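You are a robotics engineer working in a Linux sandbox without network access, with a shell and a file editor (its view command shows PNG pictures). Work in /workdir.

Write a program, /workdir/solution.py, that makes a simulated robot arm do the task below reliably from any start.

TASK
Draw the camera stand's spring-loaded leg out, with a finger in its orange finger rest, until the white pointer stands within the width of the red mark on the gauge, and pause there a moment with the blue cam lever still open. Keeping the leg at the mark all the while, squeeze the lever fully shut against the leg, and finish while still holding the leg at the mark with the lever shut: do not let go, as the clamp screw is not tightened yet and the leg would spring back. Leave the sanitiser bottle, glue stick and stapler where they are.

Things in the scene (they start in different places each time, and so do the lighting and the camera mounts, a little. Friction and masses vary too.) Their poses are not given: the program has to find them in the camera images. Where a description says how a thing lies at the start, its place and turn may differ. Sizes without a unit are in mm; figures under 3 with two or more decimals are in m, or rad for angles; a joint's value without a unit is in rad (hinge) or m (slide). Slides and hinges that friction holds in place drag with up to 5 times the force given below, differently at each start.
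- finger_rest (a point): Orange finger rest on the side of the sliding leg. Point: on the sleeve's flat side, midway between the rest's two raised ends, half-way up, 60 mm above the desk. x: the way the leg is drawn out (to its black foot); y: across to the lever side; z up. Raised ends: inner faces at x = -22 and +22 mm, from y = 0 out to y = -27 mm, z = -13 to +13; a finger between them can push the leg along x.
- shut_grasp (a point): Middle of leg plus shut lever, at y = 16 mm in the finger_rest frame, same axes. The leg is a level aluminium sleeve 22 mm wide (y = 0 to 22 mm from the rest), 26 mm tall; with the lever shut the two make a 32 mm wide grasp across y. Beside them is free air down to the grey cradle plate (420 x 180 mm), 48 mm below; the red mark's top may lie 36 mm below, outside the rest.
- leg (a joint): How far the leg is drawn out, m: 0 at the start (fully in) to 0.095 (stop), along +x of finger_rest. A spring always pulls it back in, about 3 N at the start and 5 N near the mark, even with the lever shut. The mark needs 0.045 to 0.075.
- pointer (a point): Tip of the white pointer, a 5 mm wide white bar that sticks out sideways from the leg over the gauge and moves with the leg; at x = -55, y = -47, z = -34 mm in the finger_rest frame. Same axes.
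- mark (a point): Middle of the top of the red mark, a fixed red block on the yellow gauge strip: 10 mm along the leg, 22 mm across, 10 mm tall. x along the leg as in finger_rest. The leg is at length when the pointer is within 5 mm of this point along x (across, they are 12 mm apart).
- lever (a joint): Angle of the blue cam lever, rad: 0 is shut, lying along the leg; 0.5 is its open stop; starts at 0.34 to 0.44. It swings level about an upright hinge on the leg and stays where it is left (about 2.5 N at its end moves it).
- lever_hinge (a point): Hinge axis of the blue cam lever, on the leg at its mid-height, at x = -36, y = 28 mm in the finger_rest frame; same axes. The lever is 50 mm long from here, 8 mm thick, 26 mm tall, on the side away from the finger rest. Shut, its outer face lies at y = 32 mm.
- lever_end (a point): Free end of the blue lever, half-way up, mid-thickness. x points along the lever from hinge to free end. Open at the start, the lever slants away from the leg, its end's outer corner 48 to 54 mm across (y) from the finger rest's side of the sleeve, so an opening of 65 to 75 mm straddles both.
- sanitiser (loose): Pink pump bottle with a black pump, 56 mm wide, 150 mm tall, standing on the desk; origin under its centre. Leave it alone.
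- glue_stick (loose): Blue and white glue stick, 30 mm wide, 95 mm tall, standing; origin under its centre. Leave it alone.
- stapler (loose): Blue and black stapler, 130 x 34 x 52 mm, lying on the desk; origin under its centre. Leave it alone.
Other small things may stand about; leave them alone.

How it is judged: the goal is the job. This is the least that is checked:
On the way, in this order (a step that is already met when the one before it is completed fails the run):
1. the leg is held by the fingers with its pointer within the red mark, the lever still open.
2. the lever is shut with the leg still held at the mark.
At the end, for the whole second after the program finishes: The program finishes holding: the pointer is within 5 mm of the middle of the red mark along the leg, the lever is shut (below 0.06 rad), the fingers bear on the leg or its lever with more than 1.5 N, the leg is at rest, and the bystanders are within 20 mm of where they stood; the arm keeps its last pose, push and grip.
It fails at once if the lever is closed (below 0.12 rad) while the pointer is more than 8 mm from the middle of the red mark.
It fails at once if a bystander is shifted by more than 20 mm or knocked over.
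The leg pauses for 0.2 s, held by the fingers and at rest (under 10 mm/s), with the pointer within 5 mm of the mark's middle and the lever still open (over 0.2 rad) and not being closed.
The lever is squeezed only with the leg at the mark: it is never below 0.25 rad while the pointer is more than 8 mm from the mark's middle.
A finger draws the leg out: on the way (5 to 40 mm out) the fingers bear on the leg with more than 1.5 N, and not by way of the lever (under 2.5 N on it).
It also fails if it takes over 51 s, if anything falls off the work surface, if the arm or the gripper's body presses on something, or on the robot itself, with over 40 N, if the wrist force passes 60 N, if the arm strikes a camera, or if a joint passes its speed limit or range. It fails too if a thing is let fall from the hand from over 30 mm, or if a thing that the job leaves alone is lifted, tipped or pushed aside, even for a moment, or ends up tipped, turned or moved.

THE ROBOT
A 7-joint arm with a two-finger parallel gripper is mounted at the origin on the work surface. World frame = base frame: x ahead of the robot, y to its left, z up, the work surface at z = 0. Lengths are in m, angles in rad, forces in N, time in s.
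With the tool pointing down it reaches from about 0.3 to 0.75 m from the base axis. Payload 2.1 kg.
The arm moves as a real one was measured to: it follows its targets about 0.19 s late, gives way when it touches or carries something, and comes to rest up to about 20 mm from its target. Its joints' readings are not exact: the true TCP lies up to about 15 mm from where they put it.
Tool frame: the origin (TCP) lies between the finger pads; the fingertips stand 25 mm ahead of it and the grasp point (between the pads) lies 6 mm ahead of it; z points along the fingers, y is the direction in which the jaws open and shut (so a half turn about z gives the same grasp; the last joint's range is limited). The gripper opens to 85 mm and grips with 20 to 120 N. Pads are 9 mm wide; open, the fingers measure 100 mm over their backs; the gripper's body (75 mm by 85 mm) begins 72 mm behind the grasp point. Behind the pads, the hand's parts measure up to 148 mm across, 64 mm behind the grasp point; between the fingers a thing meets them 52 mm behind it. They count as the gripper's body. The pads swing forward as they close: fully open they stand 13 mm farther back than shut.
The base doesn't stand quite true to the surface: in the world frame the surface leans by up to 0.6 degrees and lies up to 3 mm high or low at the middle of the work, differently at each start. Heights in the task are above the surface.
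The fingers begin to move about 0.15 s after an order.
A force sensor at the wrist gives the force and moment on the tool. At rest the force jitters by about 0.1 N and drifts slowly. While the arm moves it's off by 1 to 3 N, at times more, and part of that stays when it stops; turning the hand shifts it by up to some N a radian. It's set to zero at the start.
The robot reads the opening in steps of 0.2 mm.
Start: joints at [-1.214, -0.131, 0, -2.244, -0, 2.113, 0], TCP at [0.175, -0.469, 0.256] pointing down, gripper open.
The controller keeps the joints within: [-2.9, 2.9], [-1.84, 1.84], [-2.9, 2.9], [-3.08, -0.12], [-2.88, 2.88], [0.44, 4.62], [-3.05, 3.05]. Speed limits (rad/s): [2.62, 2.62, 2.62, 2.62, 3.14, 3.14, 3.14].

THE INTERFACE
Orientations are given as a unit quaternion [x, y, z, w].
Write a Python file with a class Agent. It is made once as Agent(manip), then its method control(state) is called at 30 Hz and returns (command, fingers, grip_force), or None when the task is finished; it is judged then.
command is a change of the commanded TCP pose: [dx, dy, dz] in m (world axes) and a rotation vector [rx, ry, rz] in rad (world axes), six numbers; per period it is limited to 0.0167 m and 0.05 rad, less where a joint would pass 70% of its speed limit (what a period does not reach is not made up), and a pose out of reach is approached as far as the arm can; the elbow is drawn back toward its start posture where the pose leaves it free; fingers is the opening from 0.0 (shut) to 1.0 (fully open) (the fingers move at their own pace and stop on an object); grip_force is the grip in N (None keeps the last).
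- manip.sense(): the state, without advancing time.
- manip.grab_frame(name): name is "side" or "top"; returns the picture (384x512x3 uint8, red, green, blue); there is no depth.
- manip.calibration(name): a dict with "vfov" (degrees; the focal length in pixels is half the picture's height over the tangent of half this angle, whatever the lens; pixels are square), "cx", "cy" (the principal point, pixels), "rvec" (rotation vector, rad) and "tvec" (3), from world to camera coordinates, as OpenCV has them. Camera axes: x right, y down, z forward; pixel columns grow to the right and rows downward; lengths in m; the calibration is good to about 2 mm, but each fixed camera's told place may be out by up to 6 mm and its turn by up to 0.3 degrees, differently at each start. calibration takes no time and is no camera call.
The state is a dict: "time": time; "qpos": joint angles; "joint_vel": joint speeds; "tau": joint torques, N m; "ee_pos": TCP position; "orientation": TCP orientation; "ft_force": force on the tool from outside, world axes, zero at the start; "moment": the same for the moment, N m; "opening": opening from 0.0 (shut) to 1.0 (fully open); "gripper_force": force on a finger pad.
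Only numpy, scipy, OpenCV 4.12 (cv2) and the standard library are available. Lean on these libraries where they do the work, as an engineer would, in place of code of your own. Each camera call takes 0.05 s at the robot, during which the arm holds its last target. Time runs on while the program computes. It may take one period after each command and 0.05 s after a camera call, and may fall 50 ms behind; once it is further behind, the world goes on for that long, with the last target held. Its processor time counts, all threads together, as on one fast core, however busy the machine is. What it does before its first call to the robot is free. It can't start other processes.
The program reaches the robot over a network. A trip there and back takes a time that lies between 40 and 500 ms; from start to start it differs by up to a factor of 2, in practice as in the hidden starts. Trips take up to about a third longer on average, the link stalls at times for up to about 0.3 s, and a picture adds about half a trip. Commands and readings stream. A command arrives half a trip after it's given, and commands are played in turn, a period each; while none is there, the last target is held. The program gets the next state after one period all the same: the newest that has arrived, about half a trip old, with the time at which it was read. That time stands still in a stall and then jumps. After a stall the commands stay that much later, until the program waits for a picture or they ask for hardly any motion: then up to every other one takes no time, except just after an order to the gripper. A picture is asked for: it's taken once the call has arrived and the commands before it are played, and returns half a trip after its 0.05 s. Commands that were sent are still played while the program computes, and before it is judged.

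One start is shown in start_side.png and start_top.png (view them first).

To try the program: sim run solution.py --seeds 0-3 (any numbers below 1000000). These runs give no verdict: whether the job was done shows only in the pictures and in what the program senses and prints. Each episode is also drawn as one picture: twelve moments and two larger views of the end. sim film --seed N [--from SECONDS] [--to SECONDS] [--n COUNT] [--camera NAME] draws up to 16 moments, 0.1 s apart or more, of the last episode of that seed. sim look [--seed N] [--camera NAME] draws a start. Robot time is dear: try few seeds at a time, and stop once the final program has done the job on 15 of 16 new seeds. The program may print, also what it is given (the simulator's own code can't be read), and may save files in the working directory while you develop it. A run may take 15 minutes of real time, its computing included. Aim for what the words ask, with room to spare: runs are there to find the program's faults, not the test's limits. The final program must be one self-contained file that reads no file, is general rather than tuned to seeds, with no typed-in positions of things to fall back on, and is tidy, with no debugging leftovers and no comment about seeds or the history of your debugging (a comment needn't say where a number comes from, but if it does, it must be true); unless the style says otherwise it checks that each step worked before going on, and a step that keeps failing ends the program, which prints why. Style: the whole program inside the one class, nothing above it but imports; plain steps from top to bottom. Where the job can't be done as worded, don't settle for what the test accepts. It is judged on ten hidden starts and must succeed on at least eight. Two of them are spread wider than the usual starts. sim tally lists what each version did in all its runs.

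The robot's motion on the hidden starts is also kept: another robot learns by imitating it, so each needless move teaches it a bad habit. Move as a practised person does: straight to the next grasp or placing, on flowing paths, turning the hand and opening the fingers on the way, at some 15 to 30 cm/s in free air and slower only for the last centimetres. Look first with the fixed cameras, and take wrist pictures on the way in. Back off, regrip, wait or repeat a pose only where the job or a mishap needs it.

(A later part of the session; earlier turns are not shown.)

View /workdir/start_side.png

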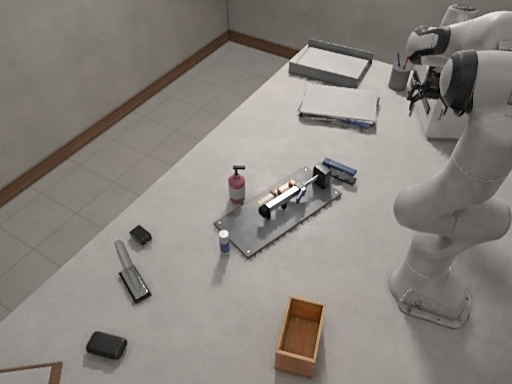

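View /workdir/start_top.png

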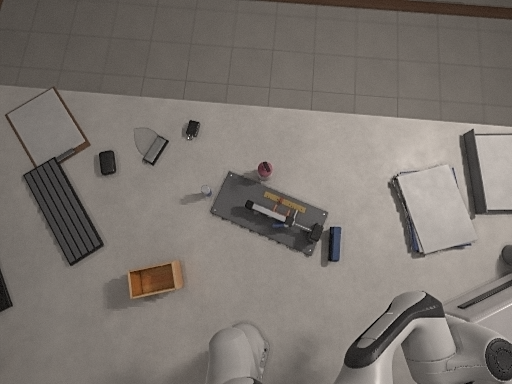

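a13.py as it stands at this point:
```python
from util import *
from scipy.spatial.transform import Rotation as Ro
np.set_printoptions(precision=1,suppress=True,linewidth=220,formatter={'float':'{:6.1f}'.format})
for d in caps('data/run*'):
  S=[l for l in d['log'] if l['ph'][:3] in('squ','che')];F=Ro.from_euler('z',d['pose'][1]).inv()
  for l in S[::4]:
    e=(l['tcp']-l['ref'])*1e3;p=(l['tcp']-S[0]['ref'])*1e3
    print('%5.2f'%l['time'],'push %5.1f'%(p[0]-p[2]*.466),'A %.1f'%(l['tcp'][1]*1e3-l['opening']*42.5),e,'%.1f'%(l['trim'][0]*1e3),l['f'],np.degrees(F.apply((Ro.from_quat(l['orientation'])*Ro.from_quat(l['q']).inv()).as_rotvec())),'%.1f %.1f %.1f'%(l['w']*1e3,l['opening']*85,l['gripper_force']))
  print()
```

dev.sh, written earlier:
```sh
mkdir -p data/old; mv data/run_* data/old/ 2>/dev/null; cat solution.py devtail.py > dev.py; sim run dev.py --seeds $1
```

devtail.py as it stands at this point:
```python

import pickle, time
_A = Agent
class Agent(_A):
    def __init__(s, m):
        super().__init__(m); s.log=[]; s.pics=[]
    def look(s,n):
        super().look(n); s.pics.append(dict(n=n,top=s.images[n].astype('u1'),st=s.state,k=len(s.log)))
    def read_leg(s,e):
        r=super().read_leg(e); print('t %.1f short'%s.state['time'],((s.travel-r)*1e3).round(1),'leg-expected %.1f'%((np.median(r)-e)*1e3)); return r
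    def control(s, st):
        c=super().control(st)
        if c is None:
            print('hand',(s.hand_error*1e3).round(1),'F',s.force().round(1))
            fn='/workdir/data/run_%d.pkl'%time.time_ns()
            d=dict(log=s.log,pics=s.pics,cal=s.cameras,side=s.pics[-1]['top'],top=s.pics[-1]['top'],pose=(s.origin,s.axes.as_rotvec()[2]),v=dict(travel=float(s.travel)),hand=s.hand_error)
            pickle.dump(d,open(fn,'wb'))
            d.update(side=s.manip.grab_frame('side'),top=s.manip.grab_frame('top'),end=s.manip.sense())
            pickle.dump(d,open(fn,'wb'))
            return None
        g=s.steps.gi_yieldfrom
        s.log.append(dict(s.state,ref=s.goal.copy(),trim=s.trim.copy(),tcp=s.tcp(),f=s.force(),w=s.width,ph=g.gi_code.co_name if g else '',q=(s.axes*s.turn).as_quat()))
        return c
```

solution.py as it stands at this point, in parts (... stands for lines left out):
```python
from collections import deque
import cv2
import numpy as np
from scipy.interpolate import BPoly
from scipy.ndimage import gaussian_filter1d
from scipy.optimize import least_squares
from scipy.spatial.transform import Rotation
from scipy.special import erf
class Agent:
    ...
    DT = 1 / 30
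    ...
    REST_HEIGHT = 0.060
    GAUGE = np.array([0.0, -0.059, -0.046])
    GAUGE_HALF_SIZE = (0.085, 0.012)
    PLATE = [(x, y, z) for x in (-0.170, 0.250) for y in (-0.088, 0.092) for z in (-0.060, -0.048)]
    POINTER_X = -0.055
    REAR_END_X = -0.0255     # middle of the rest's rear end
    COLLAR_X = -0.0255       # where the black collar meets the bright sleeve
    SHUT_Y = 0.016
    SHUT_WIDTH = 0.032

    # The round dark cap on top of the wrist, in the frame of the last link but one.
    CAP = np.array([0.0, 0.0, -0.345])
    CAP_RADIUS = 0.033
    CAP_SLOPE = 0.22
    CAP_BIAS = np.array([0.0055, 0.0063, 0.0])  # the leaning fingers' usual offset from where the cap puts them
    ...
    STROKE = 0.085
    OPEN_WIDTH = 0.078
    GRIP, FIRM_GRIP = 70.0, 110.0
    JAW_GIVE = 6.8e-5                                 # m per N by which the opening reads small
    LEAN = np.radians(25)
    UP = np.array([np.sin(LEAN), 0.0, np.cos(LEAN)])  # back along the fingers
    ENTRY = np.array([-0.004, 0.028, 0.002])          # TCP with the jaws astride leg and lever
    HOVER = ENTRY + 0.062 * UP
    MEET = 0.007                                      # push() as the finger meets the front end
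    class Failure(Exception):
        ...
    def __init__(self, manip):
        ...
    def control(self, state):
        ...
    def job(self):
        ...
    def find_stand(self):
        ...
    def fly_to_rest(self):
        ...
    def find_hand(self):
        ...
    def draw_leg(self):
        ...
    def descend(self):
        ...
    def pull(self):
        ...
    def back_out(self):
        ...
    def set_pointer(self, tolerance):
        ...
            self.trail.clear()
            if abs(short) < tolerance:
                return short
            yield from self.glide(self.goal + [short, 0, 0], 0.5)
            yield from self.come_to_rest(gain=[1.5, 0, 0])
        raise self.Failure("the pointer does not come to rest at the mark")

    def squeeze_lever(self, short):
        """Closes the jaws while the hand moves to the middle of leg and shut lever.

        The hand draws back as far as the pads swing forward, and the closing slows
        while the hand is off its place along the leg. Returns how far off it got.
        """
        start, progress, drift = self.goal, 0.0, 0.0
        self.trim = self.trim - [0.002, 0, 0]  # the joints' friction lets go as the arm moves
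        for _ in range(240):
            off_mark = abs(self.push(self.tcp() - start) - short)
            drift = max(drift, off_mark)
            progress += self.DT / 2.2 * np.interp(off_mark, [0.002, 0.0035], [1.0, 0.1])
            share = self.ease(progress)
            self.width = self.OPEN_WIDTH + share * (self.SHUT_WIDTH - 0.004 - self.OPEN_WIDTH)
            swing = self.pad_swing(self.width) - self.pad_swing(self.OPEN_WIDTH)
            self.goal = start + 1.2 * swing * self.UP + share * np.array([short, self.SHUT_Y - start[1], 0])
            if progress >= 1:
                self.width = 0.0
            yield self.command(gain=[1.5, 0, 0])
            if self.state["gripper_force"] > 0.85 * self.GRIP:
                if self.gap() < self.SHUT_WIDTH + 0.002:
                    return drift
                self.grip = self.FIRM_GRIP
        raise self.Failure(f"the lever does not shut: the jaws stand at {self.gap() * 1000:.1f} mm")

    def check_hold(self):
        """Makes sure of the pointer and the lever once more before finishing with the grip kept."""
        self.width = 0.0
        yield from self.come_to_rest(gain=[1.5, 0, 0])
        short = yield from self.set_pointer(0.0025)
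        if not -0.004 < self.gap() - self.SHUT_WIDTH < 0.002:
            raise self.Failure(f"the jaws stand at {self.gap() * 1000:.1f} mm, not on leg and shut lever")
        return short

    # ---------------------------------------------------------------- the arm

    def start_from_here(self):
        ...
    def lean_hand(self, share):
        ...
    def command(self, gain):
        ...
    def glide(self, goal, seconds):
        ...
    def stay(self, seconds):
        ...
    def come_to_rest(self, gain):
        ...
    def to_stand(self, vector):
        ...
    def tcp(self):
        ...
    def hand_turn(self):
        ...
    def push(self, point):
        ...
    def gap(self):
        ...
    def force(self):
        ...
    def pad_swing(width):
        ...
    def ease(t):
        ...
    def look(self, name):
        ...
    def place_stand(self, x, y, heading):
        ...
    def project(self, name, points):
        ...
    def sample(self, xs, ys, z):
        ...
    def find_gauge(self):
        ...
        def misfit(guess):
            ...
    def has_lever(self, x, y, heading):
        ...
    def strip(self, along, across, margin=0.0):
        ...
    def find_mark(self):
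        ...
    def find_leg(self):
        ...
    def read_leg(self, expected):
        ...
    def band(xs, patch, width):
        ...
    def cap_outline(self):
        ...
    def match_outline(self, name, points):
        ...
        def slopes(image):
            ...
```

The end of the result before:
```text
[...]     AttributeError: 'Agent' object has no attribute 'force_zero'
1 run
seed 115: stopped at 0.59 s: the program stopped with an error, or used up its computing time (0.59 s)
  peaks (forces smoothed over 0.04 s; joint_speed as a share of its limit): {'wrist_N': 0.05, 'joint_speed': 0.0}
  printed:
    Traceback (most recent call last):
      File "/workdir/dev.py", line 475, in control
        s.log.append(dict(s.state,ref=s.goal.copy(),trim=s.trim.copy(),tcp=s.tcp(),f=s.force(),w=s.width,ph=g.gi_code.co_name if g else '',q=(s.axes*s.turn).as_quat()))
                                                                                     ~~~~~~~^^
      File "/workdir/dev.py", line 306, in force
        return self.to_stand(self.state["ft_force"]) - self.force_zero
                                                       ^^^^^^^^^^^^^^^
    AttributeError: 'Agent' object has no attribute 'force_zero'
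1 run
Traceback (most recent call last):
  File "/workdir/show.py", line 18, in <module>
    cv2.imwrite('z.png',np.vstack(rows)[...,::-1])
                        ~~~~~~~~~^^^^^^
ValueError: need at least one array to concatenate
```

```bash
cd /workdir; sed -i 's/s.log=\[\]; s.pics=\[\]/s.log=[]; s.pics=[]; s.force_zero=np.zeros(3)/' devtail.py; bash dev.sh 113 | grep -v drawn; sim run dev.py --seeds 115 | grep -v drawn; python3 show.py; python3 a13.py
```

```text
seed 113: ran (19.02 s, 0.09 s of it while the program computed)
  peaks (forces smoothed over 0.04 s; joint_speed as a share of its limit): {'wrist_N': 9.05, 'joint_speed': 0.47}
  printed:
    t 9.5 short [14.2 14.6 13.6] leg-expected -1.2
    t 11.4 short [1.  1.4 0.8] leg-expected -1.6
    t 16.5 short [2.1 2.7 2.1] leg-expected -1.6
    Holding: pointer -2.3 mm from the mark (at most 4.2 mm while squeezing), jaws at 32.5 mm.
    hand [ 7.9  1.3 -6.1] F [-4.2 -2.6 -5.7]
1 run
seed 115: ran (21.32 s, 0.17 s of it while the program computed)
  peaks (forces smoothed over 0.04 s; joint_speed as a share of its limit): {'wrist_N': 9.19, 'joint_speed': 0.43}
  printed:
    t 10.4 short [15.9 15.7 15.1] leg-expected -0.0
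    t 12.2 short [1.1 1.3 0.3] leg-expected -0.2
    t 18.8 short [2.3 2.3 1.1] leg-expected -1.0
    Holding: pointer -1.9 mm from the mark (at most 5.0 mm while squeezing), jaws at 32.7 mm.
    hand [9.8 8.8 2.1] F [-4.5  0.8 -2.9]
1 run
0 [ 473.2 -222.4   60.0] 96 {'travel': 60.0}
1 [ 608.8 -109.0   60.0] 107 {'travel': 45.0}
A y -14.0..-13.0 0 hand [   7.9    1.3   -6.1] squeeze push -2.4..5.3 shut y-16 1.5 z -0.2 8.8 entry off 2.2 1.5 Fin 1.5 F [  -4.0   -2.3   -5.8] gf 33 t [   4.1    6.4   11.4   15.7]
A y -12.3..-11.3 1 hand [   9.8    8.8    2.1] squeeze push -2.6..5.9 shut y-16 2.5 z 2.0 11.2 entry off -0.3 1.4 Fin 1.8 F [  -4.4   -0.3   -3.3] gf 23 t [   4.7    7.2   12.2   18.1]
11.39 push  -0.0 A -13.9 [  -1.0   -8.9   -2.2] 10.8 [  -4.3    0.4    0.5] [  -0.7    0.7    0.1] 78.0 78.0 2.0
11.49 push  -0.0 A -13.9 [  -1.2   -8.6   -2.5] 10.8 [  -4.7    0.4    0.3] [  -0.7    0.7    0.1] 77.2 78.0 2.0
11.63 push   0.0 A -13.9 [  -1.5   -8.0   -3.2] 10.8 [  -4.5    0.3    0.3] [  -0.7    0.7    0.1] 75.5 78.0 2.0
11.78 push  -0.0 A -13.9 [  -2.0   -7.1   -4.0] 10.8 [  -4.1    0.3    0.2] [  -0.7    0.7    0.1] 72.9 78.0 2.0
11.90 push  -0.6 A -13.7 [  -3.1   -5.7   -5.0] 10.9 [  -4.3   -1.3   -0.3] [  -0.7    0.8    0.0] 69.8 78.0 1.8
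12.04 push  -0.6 A -13.5 [  -3.6   -4.6   -5.8] 11.0 [  -5.1   -2.4   -1.0] [  -0.8    0.8    0.0] 66.0 77.0 2.0
12.18 push  -0.4 A -13.4 [  -3.7   -4.0   -6.4] 11.1 [  -5.1   -3.3   -1.8] [  -0.9    0.8   -0.0] 61.9 75.2 2.1
12.30 push  -0.1 A -13.4 [  -3.7   -3.5   -6.8] 11.2 [  -5.5   -3.0   -0.8] [  -1.0    0.7   -0.1] 57.5 73.1 1.9
12.46 push   0.5 A -13.2 [  -3.2   -3.5   -6.8] 11.2 [  -5.1   -3.3   -0.5] [  -1.2    0.7   -0.2] 53.0 69.3 2.1
12.54 push   0.7 A -12.7 [  -3.2   -2.4   -7.2] 11.1 [  -4.1    1.8    2.2] [  -1.2    0.7   -0.3] 48.5 67.2 4.6
12.68 push  -0.5 A -9.2 [  -4.6    0.7   -7.3] 11.3 [  -4.5    4.1    4.8] [  -1.0    0.8   -0.7] 44.1 63.4 5.8
12.85 push  -1.9 A -4.1 [  -5.8    4.1   -6.7] 11.7 [  -4.2    6.7    4.2] [  -0.6    1.1   -1.2] 41.4 58.0 6.5
12.97 push  -2.4 A -0.0 [  -6.1    6.3   -6.1] 12.2 [  -3.1    7.4    3.6] [  -0.4    1.3   -1.5] 40.6 53.8 7.4
12.97 push  -2.4 A -0.0 [  -6.1    6.5   -6.2] 12.2 [  -3.1    7.4    3.6] [  -0.4    1.3   -1.5] 40.1 53.8 7.4
13.21 push  -1.0 A 2.8 [  -4.2    6.1   -5.1] 12.3 [  -5.5   -1.0    0.5] [  -0.6    0.9   -2.4] 38.8 46.3 32.7
13.38 push   1.3 A 2.5 [  -1.9    5.0   -5.0] 12.3 [  -4.1    1.0   -1.3] [  -0.8    0.7   -2.6] 35.2 42.3 22.9
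13.47 push   1.3 A 2.4 [  -2.1    6.1   -5.3] 12.1 [  -4.7    1.3   -1.9] [  -0.8    0.7   -2.6] 32.2 42.3 22.5
13.64 push   1.6 A 2.5 [  -1.9    6.5   -5.4] 12.0 [  -5.3   -0.4   -4.8] [  -0.8    0.7   -2.5] 29.9 41.3 21.8
13.72 push   2.1 A 2.5 [  -1.5    6.8   -5.5] 11.8 [  -4.8    0.1   -1.9] [  -0.8    0.7   -2.5] 28.5 40.9 21.4
13.90 push   2.4 A 2.6 [  -1.2    6.7   -5.4] 11.5 [  -5.2   -0.6   -3.1] [  -0.8    0.8   -2.4] 0.0 40.2 21.8
14.04 push   3.2 A 2.5 [  -0.2    5.2   -5.0] 11.2 [  -6.2   -1.2   -7.3] [  -0.9    0.8   -2.3] 0.0 37.3 18.6
14.18 push   4.5 A 2.5 [   1.3    3.5   -4.7] 10.5 [  -6.3   -1.4   -7.3] [  -1.0    0.8   -2.1] 0.0 34.1 17.1
14.28 push   5.1 A 2.6 [   2.0    2.4   -4.5] 9.7 [  -5.8   -2.9   -4.5] [  -1.0    0.8   -2.1] 0.0 31.7 17.6
14.42 push   5.2 A 3.0 [   2.1    2.0   -4.4] 8.8 [  -5.1   -1.5   -2.5] [  -1.1    0.7   -2.1] 0.0 30.1 36.8
14.55 push   5.2 A 3.2 [   2.2    1.8   -4.3] 8.0 [  -5.0   -1.8   -4.0] [  -1.1    0.7   -2.2] 0.0 29.1 48.6
14.71 push   4.9 A 3.5 [   2.0    1.4   -4.1] 7.2 [  -4.4   -1.4   -5.0] [  -1.1    0.7   -2.3] 0.0 27.7 70.3
14.85 push   4.6 A 3.6 [   1.7    1.4   -4.1] 6.5 [  -4.5   -2.2   -5.0] [  -1.1    0.7   -2.3] 0.0 27.7 70.2
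14.98 push   4.4 A 3.6 [   1.4    1.4   -4.1] 5.8 [  -4.3   -2.0   -4.8] [  -1.1    0.7   -2.4] 0.0 27.7 70.3
15.12 push   3.8 A 3.6 [   0.9    1.4   -4.1] 5.2 [  -4.5   -2.4   -4.8] [  -1.1    0.8   -2.4] 0.0 27.7 70.4
15.22 push   3.3 A 3.6 [   0.3    1.4   -4.1] 4.7 [  -4.4   -2.3   -5.2] [  -1.1    0.8   -2.4] 0.0 27.7 70.4
15.37 push   2.5 A 3.6 [  -0.5    1.4   -4.0] 4.4 [  -4.0   -2.1   -5.3] [  -1.1    0.8   -2.4] 0.0 27.7 70.4
15.51 push   1.7 A 3.6 [  -1.3    1.5   -4.1] 4.2 [  -4.6   -2.1   -5.3] [  -1.1    0.8   -2.5] 0.0 27.7 70.5
15.66 push   0.9 A 3.6 [  -2.0    1.5   -4.1] 4.1 [  -4.3   -2.3   -5.3] [  -1.0    0.8   -2.5] 0.0 27.7 70.5

12.22 push  -0.0 A -12.0 [  -0.0   -7.0   -0.0] 14.3 [  -4.6   -0.5   -0.6] [   0.3    1.7   -0.6] 78.0 78.0 1.8
12.35 push   0.0 A -12.0 [  -0.1   -6.8   -0.3] 14.3 [  -4.5   -0.4   -0.6] [   0.3    1.7   -0.6] 77.2 78.0 1.8
12.49 push   0.0 A -12.0 [  -0.5   -6.1   -1.0] 14.3 [  -4.7   -0.3   -0.7] [   0.3    1.7   -0.6] 75.5 78.0 1.8
12.62 push   0.1 A -12.0 [  -0.9   -5.2   -1.8] 14.3 [  -4.4   -0.4   -0.6] [   0.3    1.8   -0.6] 72.9 78.0 1.8
12.73 push  -0.1 A -11.9 [  -1.6   -4.0   -2.9] 14.3 [  -4.0   -0.9   -0.5] [   0.3    1.7   -0.6] 69.8 78.0 1.5
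12.88 push   0.1 A -11.7 [  -1.9   -3.0   -3.8] 14.3 [  -4.7   -2.3   -0.2] [   0.2    1.7   -0.6] 66.0 76.8 2.0
13.02 push   0.3 A -11.6 [  -2.0   -2.3   -4.4] 14.3 [  -4.8   -2.5   -0.0] [   0.0    1.7   -0.7] 61.9 74.9 1.9
13.16 push   0.7 A -11.0 [  -1.8   -1.7   -4.5] 14.3 [  -4.3   -2.4   -0.1] [  -0.1    1.6   -0.7] 57.5 71.9 2.0
13.26 push   0.9 A -10.7 [  -1.7   -0.9   -4.8] 14.1 [  -4.9   -3.3    0.7] [  -0.2    1.6   -0.8] 53.0 69.5 2.0
13.40 push   1.3 A -10.1 [  -1.3   -0.8   -4.6] 13.9 [  -4.0   -3.0    0.8] [  -0.4    1.6   -0.9] 48.5 65.3 2.2
13.55 push   1.2 A -8.4 [  -1.4    0.3   -4.4] 13.7 [  -3.3    3.4    3.4] [  -0.5    1.5   -1.1] 44.1 61.1 4.7
13.68 push  -0.9 A -4.1 [  -3.5    3.8   -4.2] 13.8 [  -3.9    5.8    4.2] [  -0.4    1.6   -1.4] 40.0 56.6 5.2
13.82 push  -2.3 A 0.1 [  -4.7    6.7   -3.8] 14.3 [  -3.6    6.7    3.8] [  -0.1    1.7   -1.8] 37.7 52.1 6.2
13.88 push  -2.5 A 1.9 [  -4.9    7.7   -3.6] 14.7 [  -3.6    8.5    4.5] [   0.0    1.7   -1.9] 36.8 50.0 7.7
14.09 push  -0.6 A 3.6 [  -2.6    6.9   -2.7] 15.1 [  -5.5    0.4   -4.4] [  -0.3    1.4   -2.5] 34.9 43.5 20.6
14.18 push   1.0 A 3.8 [  -1.1    6.7   -2.7] 15.1 [  -3.1   -2.3   -2.4] [  -0.4    1.3   -2.6] 31.9 40.6 19.4
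14.22 push   1.8 A 3.7 [  -0.3    6.9   -2.8] 15.0 [  -4.1   -1.5   -4.1] [  -0.4    1.2   -2.5] 29.7 39.7 17.9
14.47 push   4.0 A 3.6 [   1.9    5.7   -2.6] 14.3 [  -5.0   -0.8   -3.0] [  -0.5    1.2   -2.3] 29.1 37.1 16.0
14.57 push   4.3 A 3.7 [   2.3    5.5   -2.5] 13.6 [  -4.3   -2.9   -5.3] [  -0.5    1.2   -2.3] 28.8 36.2 16.4
14.76 push   5.1 A 3.6 [   3.2    4.2   -2.3] 12.8 [  -4.7   -1.4   -3.2] [  -0.6    1.2   -2.3] 28.7 33.8 15.3
14.88 push   5.8 A 3.6 [   3.9    3.2   -2.1] 11.8 [  -4.0   -0.3   -2.0] [  -0.6    1.2   -2.3] 28.6 31.5 18.3
15.00 push   5.9 A 4.0 [   4.1    3.0   -2.0] 10.8 [  -4.1   -1.1   -3.1] [  -0.7    1.1   -2.3] 28.5 30.3 34.8
15.09 push   5.9 A 4.1 [   4.1    2.9   -1.9] 10.1 [  -3.9   -1.1   -3.1] [  -0.7    1.1   -2.4] 28.4 29.8 39.7
15.24 push   5.9 A 4.2 [   4.1    2.9   -1.9] 9.0 [  -3.8   -1.3   -2.8] [  -0.7    1.1   -2.4] 28.3 29.6 42.9
15.40 push   5.5 A 4.2 [   3.8    2.9   -1.9] 8.1 [  -3.8   -1.8   -2.8] [  -0.7    1.1   -2.4] 28.2 29.6 44.4
15.51 push   4.9 A 4.2 [   3.2    2.9   -1.9] 7.2 [  -3.4   -1.5   -3.4] [  -0.7    1.1   -2.5] 28.2 29.6 45.6
15.69 push   3.6 A 4.3 [   1.8    2.9   -1.9] 6.6 [  -3.6   -1.9   -3.3] [  -0.6    1.2   -2.5] 28.0 29.4 47.2
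15.82 push   2.8 A 4.3 [   1.0    3.0   -1.9] 6.1 [  -3.6   -1.8   -2.9] [  -0.6    1.2   -2.5] 0.0 29.4 48.2
15.95 push   2.0 A 4.3 [   0.2    3.0   -1.9] 5.8 [  -3.4   -2.1   -2.9] [  -0.6    1.2   -2.5] 0.0 29.4 49.2
16.09 push   1.0 A 4.4 [  -0.7    2.9   -1.8] 5.7 [  -3.5   -1.8   -3.5] [  -0.5    1.2   -2.5] 0.0 29.1 50.0
16.23 push   0.3 A 4.4 [  -1.4    3.0   -1.9] 5.8 [  -3.6   -1.7   -3.7] [  -0.5    1.2   -2.5] 0.0 29.1 50.8
16.36 push  -0.4 A 4.6 [  -2.0    2.6   -1.6] 6.0 [  -3.3   -2.6   -8.1] [  -0.5    1.2   -2.5] 0.0 28.0 70.0
16.45 push  -0.7 A 4.7 [  -2.3    2.6   -1.7] 6.2 [  -2.9   -2.4   -3.1] [  -0.5    1.2   -2.6] 0.0 28.0 70.4
16.61 push  -1.1 A 4.7 [  -2.7    2.7   -1.7] 6.6 [  -3.4   -2.0   -3.0] [  -0.5    1.2   -2.6] 0.0 28.0 70.4
16.74 push  -1.1 A 4.7 [  -2.8    2.7   -1.7] 7.0 [  -3.5   -2.1   -3.2] [  -0.5    1.2   -2.6] 0.0 28.0 70.4
16.88 push  -1.1 A 4.7 [  -2.8    2.7   -1.6] 7.4 [  -3.4   -2.2   -3.3] [  -0.5    1.2   -2.6] 0.0 28.0 70.4
17.02 push  -1.1 A 4.7 [  -2.7    2.7   -1.7] 7.7 [  -3.5   -2.0   -3.2] [  -0.5    1.2   -2.6] 0.0 28.0 70.5
17.16 push  -1.1 A 4.7 [  -2.7    2.6   -1.7] 8.1 [  -3.8   -2.2   -3.5] [  -0.5    1.3   -2.6] 0.0 28.0 70.5
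17.27 push  -1.1 A 4.7 [  -2.7    2.7   -1.7] 8.5 [  -3.8   -2.0   -3.6] [  -0.5    1.3   -2.6] 0.0 28.0 70.5
17.41 push  -1.0 A 4.7 [  -2.7    2.6   -1.7] 8.9 [  -4.2   -2.2   -3.5] [  -0.5    1.3   -2.6] 0.0 28.0 70.6
17.55 push  -1.0 A 4.6 [  -2.7    2.6   -1.6] 9.3 [  -4.5   -1.8   -3.5] [  -0.5    1.3   -2.6] 0.0 28.0 70.6
17.65 push  -1.0 A 4.6 [  -2.6    2.6   -1.6] 9.6 [  -4.3   -1.5   -3.1] [  -0.5    1.3   -2.6] 0.0 28.0 70.6
17.76 push  -0.9 A 4.6 [  -2.5    2.6   -1.7] 9.9 [  -4.3   -1.2   -3.6] [  -0.5    1.3   -2.6] 0.0 28.0 70.6
17.95 push  -0.8 A 4.6 [  -2.4    2.6   -1.7] 10.3 [  -4.4   -1.0   -3.3] [  -0.5    1.3   -2.6] 0.0 28.0 70.6
18.08 push  -0.7 A 4.6 [  -2.3    2.5   -1.7] 10.6 [  -4.5   -0.5   -3.1] [  -0.5    1.3   -2.6] 0.0 28.0 70.6
18.14 push  -0.7 A 4.5 [  -2.3    2.5   -1.6] 10.7 [  -4.4   -0.3   -3.3] [  -0.5    1.3   -2.6] 0.0 28.0 70.6
```

```bash
cd /workdir; python3 - <<'E'
s=open('solution.py').read()
a=s.index("    def squeeze_lever(");b=s.index("    def check_hold(")
s=s[:a]+'''    def squeeze_lever(self, short):
        """Closes the jaws: one finger seats on the sleeve, then the other folds the lever in.

        The hand follows the jaws, over to the middle of the grasp and back as far as the pads
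        swing forward. The closing slows while the hand is off its place along the leg.
        Returns how far off it got.
        """
        start, gap, speed, drift = self.goal, self.width, 0.0, 0.0
        for _ in range(450):
            off_mark = abs(self.push(self.tcp() - start) - short)
            drift = max(drift, off_mark)
            pace = np.interp(self.width, [0.052, 0.064], [0.011, 0.028])
            pace *= np.interp(off_mark, [0.0015, 0.003], [1.0, 0.2])
            speed += np.clip(pace - speed, -0.1 * self.DT, 0.1 * self.DT)
            nearly_shut = self.gap() < self.SHUT_WIDTH + 0.002
            self.width = 0.0 if nearly_shut else max(self.width - speed * self.DT, 0.0)

            # The gap there will be when this command takes effect; loaded jaws trail their order.
            gap += 0.4 * (max(self.width, self.gap() - 0.45 * speed, self.SHUT_WIDTH) - gap)
            x = np.interp(gap, [0.060, self.OPEN_WIDTH], [short, 0.0])
            y = np.interp(gap, [self.SHUT_WIDTH, 0.052, 0.062, self.OPEN_WIDTH], [0.014, 0.025, 0.032, start[1]])
            swing = self.pad_swing(gap) - self.pad_swing(self.OPEN_WIDTH)
            self.goal = np.array([start[0] + x, y, start[2]]) + 1.1 * swing * self.UP
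            yield self.command(gain=[1.6, 0, 0])

            if self.state["gripper_force"] > 0.85 * self.GRIP:
                if nearly_shut:
                    return drift
                self.grip = self.FIRM_GRIP
        raise self.Failure(f"the lever does not shut: the jaws stand at {self.gap() * 1000:.1f} mm")

'''+s[b:]
s=s.replace('''grip kept."""
        self.width = 0.0
''','''grip kept."""
''').replace("    SHUT_Y = 0.016\n","")
open('solution.py','w').write(s)
E
bash dev.sh 113 | grep -v drawn; sim run dev.py --seeds 115 | grep -v drawn; sim run dev.py --seeds 0-1 | grep -v drawn; python3 show.py; python3 a13.py | head -75
```

```text
seed 113: ran (21.87 s, 0.09 s of it while the program computed)
  peaks (forces smoothed over 0.04 s; joint_speed as a share of its limit): {'wrist_N': 7.67, 'joint_speed': 0.47}
  printed:
    t 9.5 short [14.2 14.6 13.6] leg-expected -1.2
    t 11.4 short [1.  1.4 0.8] leg-expected -1.6
    t 19.3 short [1.1 1.5 0.9] leg-expected -2.8
    Holding: pointer -1.2 mm from the mark (at most 4.8 mm while squeezing), jaws at 32.5 mm.
    hand [ 7.9  1.3 -6.1] F [-5.1  4.   3.1]
1 run
seed 115: ran (22.57 s, 0.17 s of it while the program computed)
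  peaks (forces smoothed over 0.04 s; joint_speed as a share of its limit): {'wrist_N': 8.83, 'joint_speed': 0.43}
  printed:
    t 10.4 short [15.9 15.7 15.1] leg-expected -0.0
    t 12.2 short [1.1 1.3 0.3] leg-expected -0.2
    t 20.1 short [1.9 1.9 1.1] leg-expected -1.4
    Holding: pointer -1.6 mm from the mark (at most 5.4 mm while squeezing), jaws at 32.7 mm.
    hand [9.8 8.8 2.1] F [-4.4  4.1  0.3]
1 run
seed 0: ran (17.27 s, 0.12 s of it while the program computed)
  peaks (forces smoothed over 0.04 s; joint_speed as a share of its limit): {'wrist_N': 5.73, 'joint_speed': 0.49}
  printed:
    t 8.9 short [13.4 12.6 13.8] leg-expected -1.4
    t 10.5 short [0.5 0.7 0.7] leg-expected -1.4
    t 15.1 short [ 0.2 -0.4  0.8] leg-expected -1.4
    Holding: pointer -0.2 mm from the mark (at most 1.2 mm while squeezing), jaws at 32.2 mm.
    hand [ 9.1  2.6 -5. ] F [-4.7 -0.7  1.8]
seed 1: ran (17.95 s, 0.09 s of it while the program computed)
  peaks (forces smoothed over 0.04 s; joint_speed as a share of its limit): {'wrist_N': 11.54, 'joint_speed': 0.63}
  printed:
    t 9.2 short [15.2 14.4 15. ] leg-expected -3.4
    t 10.7 short [0.5 0.3 1.1] leg-expected -3.2
    t 15.8 short [0.8 0.6 1. ] leg-expected -4.0
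    Holding: pointer -0.8 mm from the mark (at most 2.8 mm while squeezing), jaws at 31.6 mm.
    hand [14.3  7.2 -7.7] F [-4.2  4.9  8.5]
2 run
0 [ 473.2 -222.4   60.0] 96 {'travel': 60.0}
1 [ 608.8 -109.0   60.0] 107 {'travel': 45.0}
2 [ 593.0 -122.3   60.0] 64 {'travel': 69.0}
3 [ 519.1   31.2   60.0] 114 {'travel': 53.8}
A y -14.0..-13.0 0 hand [   7.9    1.3   -6.1] squeeze push -2.6..5.8 shut y-16 1.3 z -0.2 9.1 entry off 2.2 1.5 Fin 1.5 F [  -5.2    3.3    2.8] gf 28 t [   4.1    6.4   11.4   18.6]
A y -12.3..-11.3 1 hand [   9.8    8.8    2.1] squeeze push -2.0..6.3 shut y-16 2.3 z 2.0 11.8 entry off -0.3 1.4 Fin 1.8 F [  -4.6    3.9   -0.1] gf 20 t [   4.7    7.2   12.2   19.4]
A y -6.8..-6.3 2 hand [   9.1    2.6   -5.0] squeeze push -0.0..1.8 shut y-16 -3.5 z 4.9 14.2 entry off 1.6 -2.3 Fin 1.7 F [  -4.7   -0.6    1.9] gf 26 t [   4.0    6.0   10.5   14.7]
A y -14.3..-13.9 3 hand [  14.3    7.2   -7.7] squeeze push -2.2..2.6 shut y-16 0.7 z 3.3 13.5 entry off 1.2 0.4 Fin 1.6 F [  -4.1    3.6    6.2] gf 16 t [   4.1    6.5   10.7   15.3]
11.39 push  -0.0 A -13.9 [  -1.0   -8.9   -2.2] 12.8 [  -4.3    0.4    0.5] [  -0.7    0.7    0.1] 77.9 78.0 2.0
11.49 push  -0.0 A -13.9 [  -1.3   -8.8   -2.6] 12.8 [  -4.7    0.4    0.3] [  -0.7    0.7    0.1] 76.3 78.0 2.0
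11.63 push  -0.0 A -13.9 [  -1.8   -8.4   -3.5] 12.8 [  -4.5    0.3    0.3] [  -0.7    0.7    0.1] 73.1 78.0 2.0
11.78 push   0.0 A -13.9 [  -2.5   -8.0   -4.6] 12.8 [  -4.3    0.3    0.2] [  -0.7    0.7    0.1] 69.3 78.0 2.0
11.90 push  -0.0 A -14.0 [  -3.2   -7.6   -5.6] 12.8 [  -4.4    0.2    0.2] [  -0.7    0.7    0.1] 65.6 78.0 2.0
12.04 push   0.1 A -13.5 [  -3.2   -7.8   -5.5] 12.8 [  -5.3   -2.1   -0.9] [  -0.8    0.8    0.1] 61.9 76.1 2.1
12.18 push   0.9 A -13.1 [  -2.1   -9.0   -4.7] 12.8 [  -5.0   -3.7   -1.4] [  -1.0    0.7    0.1] 58.8 72.6 2.2
12.30 push   1.6 A -12.8 [  -1.2  -10.0   -4.1] 12.6 [  -5.6   -3.3   -0.4] [  -1.1    0.7    0.1] 56.3 69.5 2.0
12.46 push   1.5 A -10.6 [  -1.2   -8.5   -3.5] 12.4 [  -4.2    2.7    3.1] [  -1.2    0.7   -0.1] 54.1 65.1 5.2
12.54 push   0.6 A -8.4 [  -2.0   -6.3   -3.4] 12.4 [  -4.5    1.2    1.5] [  -1.1    0.8   -0.3] 52.4 63.0 3.9
12.68 push  -0.1 A -5.6 [  -2.7   -3.6   -3.4] 12.6 [  -4.5    3.0    4.5] [  -1.0    0.9   -0.4] 50.9 59.9 5.7
12.85 push  -0.9 A -2.3 [  -3.4   -0.3   -3.2] 12.9 [  -4.0    3.9    3.8] [  -0.9    1.0   -0.7] 49.6 56.6 5.9
12.97 push  -1.2 A -0.3 [  -3.7    1.7   -3.2] 13.4 [  -3.5    4.4    2.9] [  -0.8    1.1   -0.8] 48.7 54.5 5.9
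12.97 push  -1.2 A -0.3 [  -3.8    1.9   -3.2] 13.4 [  -3.5    4.4    2.9] [  -0.8    1.1   -0.8] 47.8 54.5 5.9
13.21 push  -1.5 A 2.3 [  -3.9    3.6   -3.0] 13.5 [  -4.8    4.4    3.2] [  -0.5    1.2   -1.2] 46.9 51.7 8.2
13.38 push  -0.5 A 2.6 [  -3.1    5.1   -3.4] 13.9 [  -4.5    2.5    2.0] [  -0.6    1.1   -1.4] 45.8 50.3 15.2
13.47 push  -0.2 A 2.5 [  -2.9    5.7   -3.5] 14.1 [  -5.3    3.0    2.4] [  -0.6    1.0   -1.5] 44.3 50.3 14.4
13.64 push   0.2 A 2.6 [  -2.5    5.6   -3.5] 14.4 [  -5.1    2.5    1.2] [  -0.7    1.0   -1.6] 42.9 49.6 17.5
13.72 push   0.5 A 2.7 [  -2.2    5.8   -3.5] 14.5 [  -4.8    1.8    2.5] [  -0.7    0.9   -1.7] 41.4 48.9 19.8
13.90 push   0.9 A 2.7 [  -1.7    5.6   -3.4] 14.5 [  -5.4    0.7    0.1] [  -0.8    0.8   -1.9] 39.9 47.9 22.6
14.04 push   1.5 A 2.6 [  -1.1    5.6   -3.3] 14.5 [  -5.5    1.1   -0.0] [  -0.9    0.7   -2.2] 38.5 47.0 23.6
14.18 push   2.1 A 2.7 [  -0.4    5.5   -3.3] 14.3 [  -6.2   -0.1   -3.5] [  -1.0    0.5   -2.4] 37.0 45.6 25.2
14.28 push   2.8 A 2.8 [   0.3    5.4   -3.2] 13.9 [  -5.7   -0.8   -0.4] [  -1.0    0.5   -2.4] 35.6 44.2 24.9
14.42 push   3.6 A 2.7 [   1.2    4.5   -3.0] 13.5 [  -5.2   -0.5   -0.7] [  -1.1    0.5   -2.3] 34.8 42.8 23.1
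14.55 push   4.4 A 2.7 [   2.1    3.8   -2.8] 12.8 [  -5.6   -0.8   -2.3] [  -1.1    0.5   -2.2] 34.4 41.3 21.8
14.71 push   5.1 A 2.7 [   2.8    3.8   -2.8] 12.0 [  -5.4   -0.8   -5.4] [  -1.1    0.6   -2.0] 34.2 39.5 19.4
14.85 push   5.6 A 2.8 [   3.2    3.9   -2.8] 11.0 [  -5.7   -2.2   -4.0] [  -1.2    0.6   -2.0] 33.9 37.8 19.2
14.98 push   5.7 A 2.7 [   3.4    4.0   -2.8] 10.0 [  -5.1   -1.4   -3.4] [  -1.2    0.6   -1.9] 33.6 36.4 17.9
15.12 push   5.8 A 2.7 [   3.4    4.2   -2.9] 9.0 [  -4.9   -1.7   -3.3] [  -1.2    0.6   -1.9] 33.3 35.5 17.6
15.22 push   5.8 A 2.7 [   3.4    4.3   -2.9] 8.0 [  -5.4   -1.9   -4.0] [  -1.2    0.6   -1.8] 33.0 35.0 17.0
15.37 push   5.6 A 2.7 [   3.2    4.4   -2.9] 7.0 [  -4.2   -1.1   -3.9] [  -1.2    0.6   -1.8] 32.7 34.5 17.0
15.51 push   4.9 A 2.6 [   2.5    4.4   -2.9] 6.2 [  -4.8   -0.3   -3.6] [  -1.3    0.7   -1.9] 32.4 34.3 16.3
15.66 push   4.0 A 2.6 [   1.5    4.4   -2.9] 5.5 [  -4.3   -0.3   -3.2] [  -1.3    0.7   -2.0] 32.1 34.1 16.5
15.76 push   3.2 A 2.5 [   0.8    5.1   -3.0] 4.9 [  -4.4    0.4   -3.7] [  -1.3    0.7   -2.1] 31.4 33.8 16.5
15.85 push   2.6 A 2.5 [   0.1    5.3   -3.1] 4.6 [  -4.3   -0.2   -3.2] [  -1.3    0.7   -2.2] 30.1 33.6 16.6
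16.04 push   1.3 A 2.6 [  -1.1    5.1   -3.0] 4.4 [  -4.4   -0.3   -3.0] [  -1.3    0.7   -2.3] 28.6 33.1 16.7
16.19 push   0.2 A 2.6 [  -2.2    5.0   -3.0] 4.5 [  -3.9   -0.3   -3.4] [  -1.3    0.8   -2.3] 27.2 32.9 17.1
16.26 push  -0.2 A 2.6 [  -2.6    4.9   -3.0] 4.6 [  -4.0    0.3   -3.3] [  -1.3    0.8   -2.3] 0.0 32.7 16.8
16.42 push  -1.1 A 2.6 [  -3.5    4.7   -2.9] 5.0 [  -4.6   -0.0   -3.6] [  -1.2    0.8   -2.3] 0.0 32.2 17.0
16.54 push  -1.5 A 2.6 [  -3.9    4.3   -2.9] 5.5 [  -4.4    1.0   -3.5] [  -1.2    0.8   -2.3] 0.0 31.5 19.0
16.67 push  -2.0 A 2.9 [  -4.3    4.1   -2.7] 6.0 [  -4.2    0.3   -3.6] [  -1.3    0.8   -2.3] 0.0 30.3 32.0
16.77 push  -2.3 A 3.1 [  -4.5    3.9   -2.6] 6.5 [  -4.6    0.2   -3.5] [  -1.3    0.8   -2.4] 0.0 29.6 43.1
16.96 push  -2.6 A 3.5 [  -4.7    3.5   -2.4] 7.2 [  -4.0   -0.2   -2.3] [  -1.3    0.7   -2.5] 0.0 28.0 66.6
17.12 push  -2.6 A 3.5 [  -4.8    3.4   -2.4] 7.9 [  -4.5   -0.2   -2.6] [  -1.3    0.7   -2.6] 0.0 27.7 69.4
17.24 push  -2.6 A 3.6 [  -4.7    3.4   -2.4] 8.7 [  -4.5   -0.1   -2.9] [  -1.3    0.7   -2.6] 0.0 27.7 69.4
17.38 push  -2.6 A 3.6 [  -4.8    3.4   -2.4] 9.4 [  -5.0   -0.2   -3.0] [  -1.3    0.7   -2.6] 0.0 27.7 69.4
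17.52 push  -2.5 A 3.5 [  -4.7    3.4   -2.4] 10.1 [  -4.9    0.3   -2.8] [  -1.3    0.7   -2.6] 0.0 27.7 69.3
17.64 push  -2.4 A 3.5 [  -4.6    3.3   -2.4] 10.8 [  -4.9    0.9   -2.5] [  -1.3    0.7   -2.6] 0.0 27.7 69.4
17.77 push  -2.3 A 3.5 [  -4.5    3.3   -2.4] 11.5 [  -4.9    1.6   -2.0] [  -1.3    0.7   -2.6] 0.0 27.7 69.4
17.91 push  -2.1 A 3.4 [  -4.3    3.3   -2.4] 12.2 [  -5.3    1.6   -1.2] [  -1.3    0.7   -2.6] 0.0 27.7 69.4
18.04 push  -1.8 A 3.4 [  -4.0    3.3   -2.4] 12.8 [  -5.3    2.1    0.4] [  -1.3    0.7   -2.5] 0.0 27.7 69.5
18.18 push  -1.5 A 3.4 [  -3.7    3.3   -2.5] 13.3 [  -5.2    2.4    1.7] [  -1.3    0.8   -2.5] 0.0 27.7 69.5
18.32 push  -1.2 A 3.4 [  -3.3    3.3   -2.4] 13.7 [  -4.9    3.1    2.0] [  -1.2    0.8   -2.5] 0.0 27.7 69.5
18.40 push  -1.0 A 3.4 [  -3.1    3.3   -2.5] 14.1 [  -4.9    3.0    2.1] [  -1.2    0.8   -2.5] 0.0 27.7 69.5
18.57 push  -0.5 A 3.4 [  -2.7    3.3   -2.5] 14.4 [  -5.2    3.3    2.8] [  -1.2    0.8   -2.5] 0.0 27.7 69.6

12.22 push  -0.0 A -12.0 [  -0.0   -7.0   -0.0] 16.3 [  -4.6   -0.5   -0.6] [   0.3    1.7   -0.6] 77.9 78.0 1.8
12.35 push   0.0 A -12.0 [  -0.2   -6.9   -0.3] 16.3 [  -4.5   -0.4   -0.6] [   0.3    1.7   -0.6] 76.3 78.0 1.8
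12.49 push   0.0 A -12.0 [  -0.7   -6.5   -1.3] 16.3 [  -4.7   -0.3   -0.7] [   0.3    1.7   -0.6] 73.1 78.0 1.8
12.62 push   0.1 A -12.0 [  -1.4   -6.1   -2.4] 16.3 [  -4.4   -0.4   -0.6] [   0.3    1.8   -0.6] 69.3 78.0 1.8
12.73 push   0.1 A -11.9 [  -2.0   -5.7   -3.4] 16.3 [  -4.8   -1.0   -0.3] [   0.3    1.7   -0.6] 65.6 77.8 1.9
12.88 push   0.7 A -11.7 [  -1.6   -6.2   -3.5] 16.3 [  -4.9   -2.7   -0.2] [   0.1    1.7   -0.5] 61.9 75.6 1.9
13.02 push   1.5 A -11.3 [  -0.5   -7.3   -2.7] 16.1 [  -4.8   -2.6    0.2] [  -0.0    1.7   -0.5] 58.8 72.3 1.9
13.16 push   2.0 A -10.3 [   0.3   -7.6   -2.0] 15.8 [  -4.0   -2.3    0.4] [  -0.2    1.7   -0.5] 56.3 68.1 2.0
13.26 push   2.2 A -9.7 [   0.7   -7.3   -1.4] 15.5 [  -4.4   -3.2    1.3] [  -0.3    1.7   -0.5] 54.1 65.3 2.0
13.40 push   2.4 A -8.7 [   1.1   -6.4   -0.8] 15.1 [  -3.0    0.9    2.5] [  -0.4    1.7   -0.5] 52.4 61.5 4.1
13.55 push   0.7 A -5.4 [  -0.4   -3.2   -0.7] 15.0 [  -3.1    1.5    2.7] [  -0.4    1.7   -0.8] 50.9 58.3 3.4
13.68 push  -0.4 A -3.2 [  -1.7   -0.4   -0.8] 15.2 [  -3.8    3.7    4.0] [  -0.4    1.7   -0.9] 49.4 55.9 4.3
13.82 push  -1.0 A -1.2 [  -2.3    1.5   -0.8] 15.5 [  -3.6    4.5    3.9] [  -0.4    1.7   -1.1] 48.1 53.8 4.4
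13.88 push  -1.2 A -0.5 [  -2.4    2.1   -0.7] 15.8 [  -3.2    6.5    4.6] [  -0.4    1.7   -1.2] 47.0 53.1 4.7
14.09 push  -1.5 A 1.9 [  -2.6    4.0   -0.6] 16.3 [  -4.2    5.7    4.5] [  -0.2    1.7   -1.5] 46.2 50.7 4.0
14.18 push  -1.5 A 2.8 [  -2.7    5.0   -0.7] 16.7 [  -3.9    6.9    5.0] [  -0.1    1.7   -1.6] 45.4 49.6 4.7
14.22 push  -1.5 A 3.2 [  -2.7    5.6   -0.8] 16.9 [  -3.9    6.4    4.6] [  -0.1    1.8   -1.6] 44.5 49.3 4.9
14.47 push  -0.0 A 3.6 [  -1.3    6.7   -0.9] 17.2 [  -4.4    3.3    3.6] [  -0.2    1.6   -1.8] 43.1 47.2 13.5
14.57 push   0.6 A 3.6 [  -0.7    6.9   -0.9] 17.3 [  -4.0    3.0    3.7] [  -0.2    1.5   -1.9] 41.7 46.7 14.4
Exception ignored on flushing sys.stdout:
BrokenPipeError: [Errno 32] Broken pipe
```

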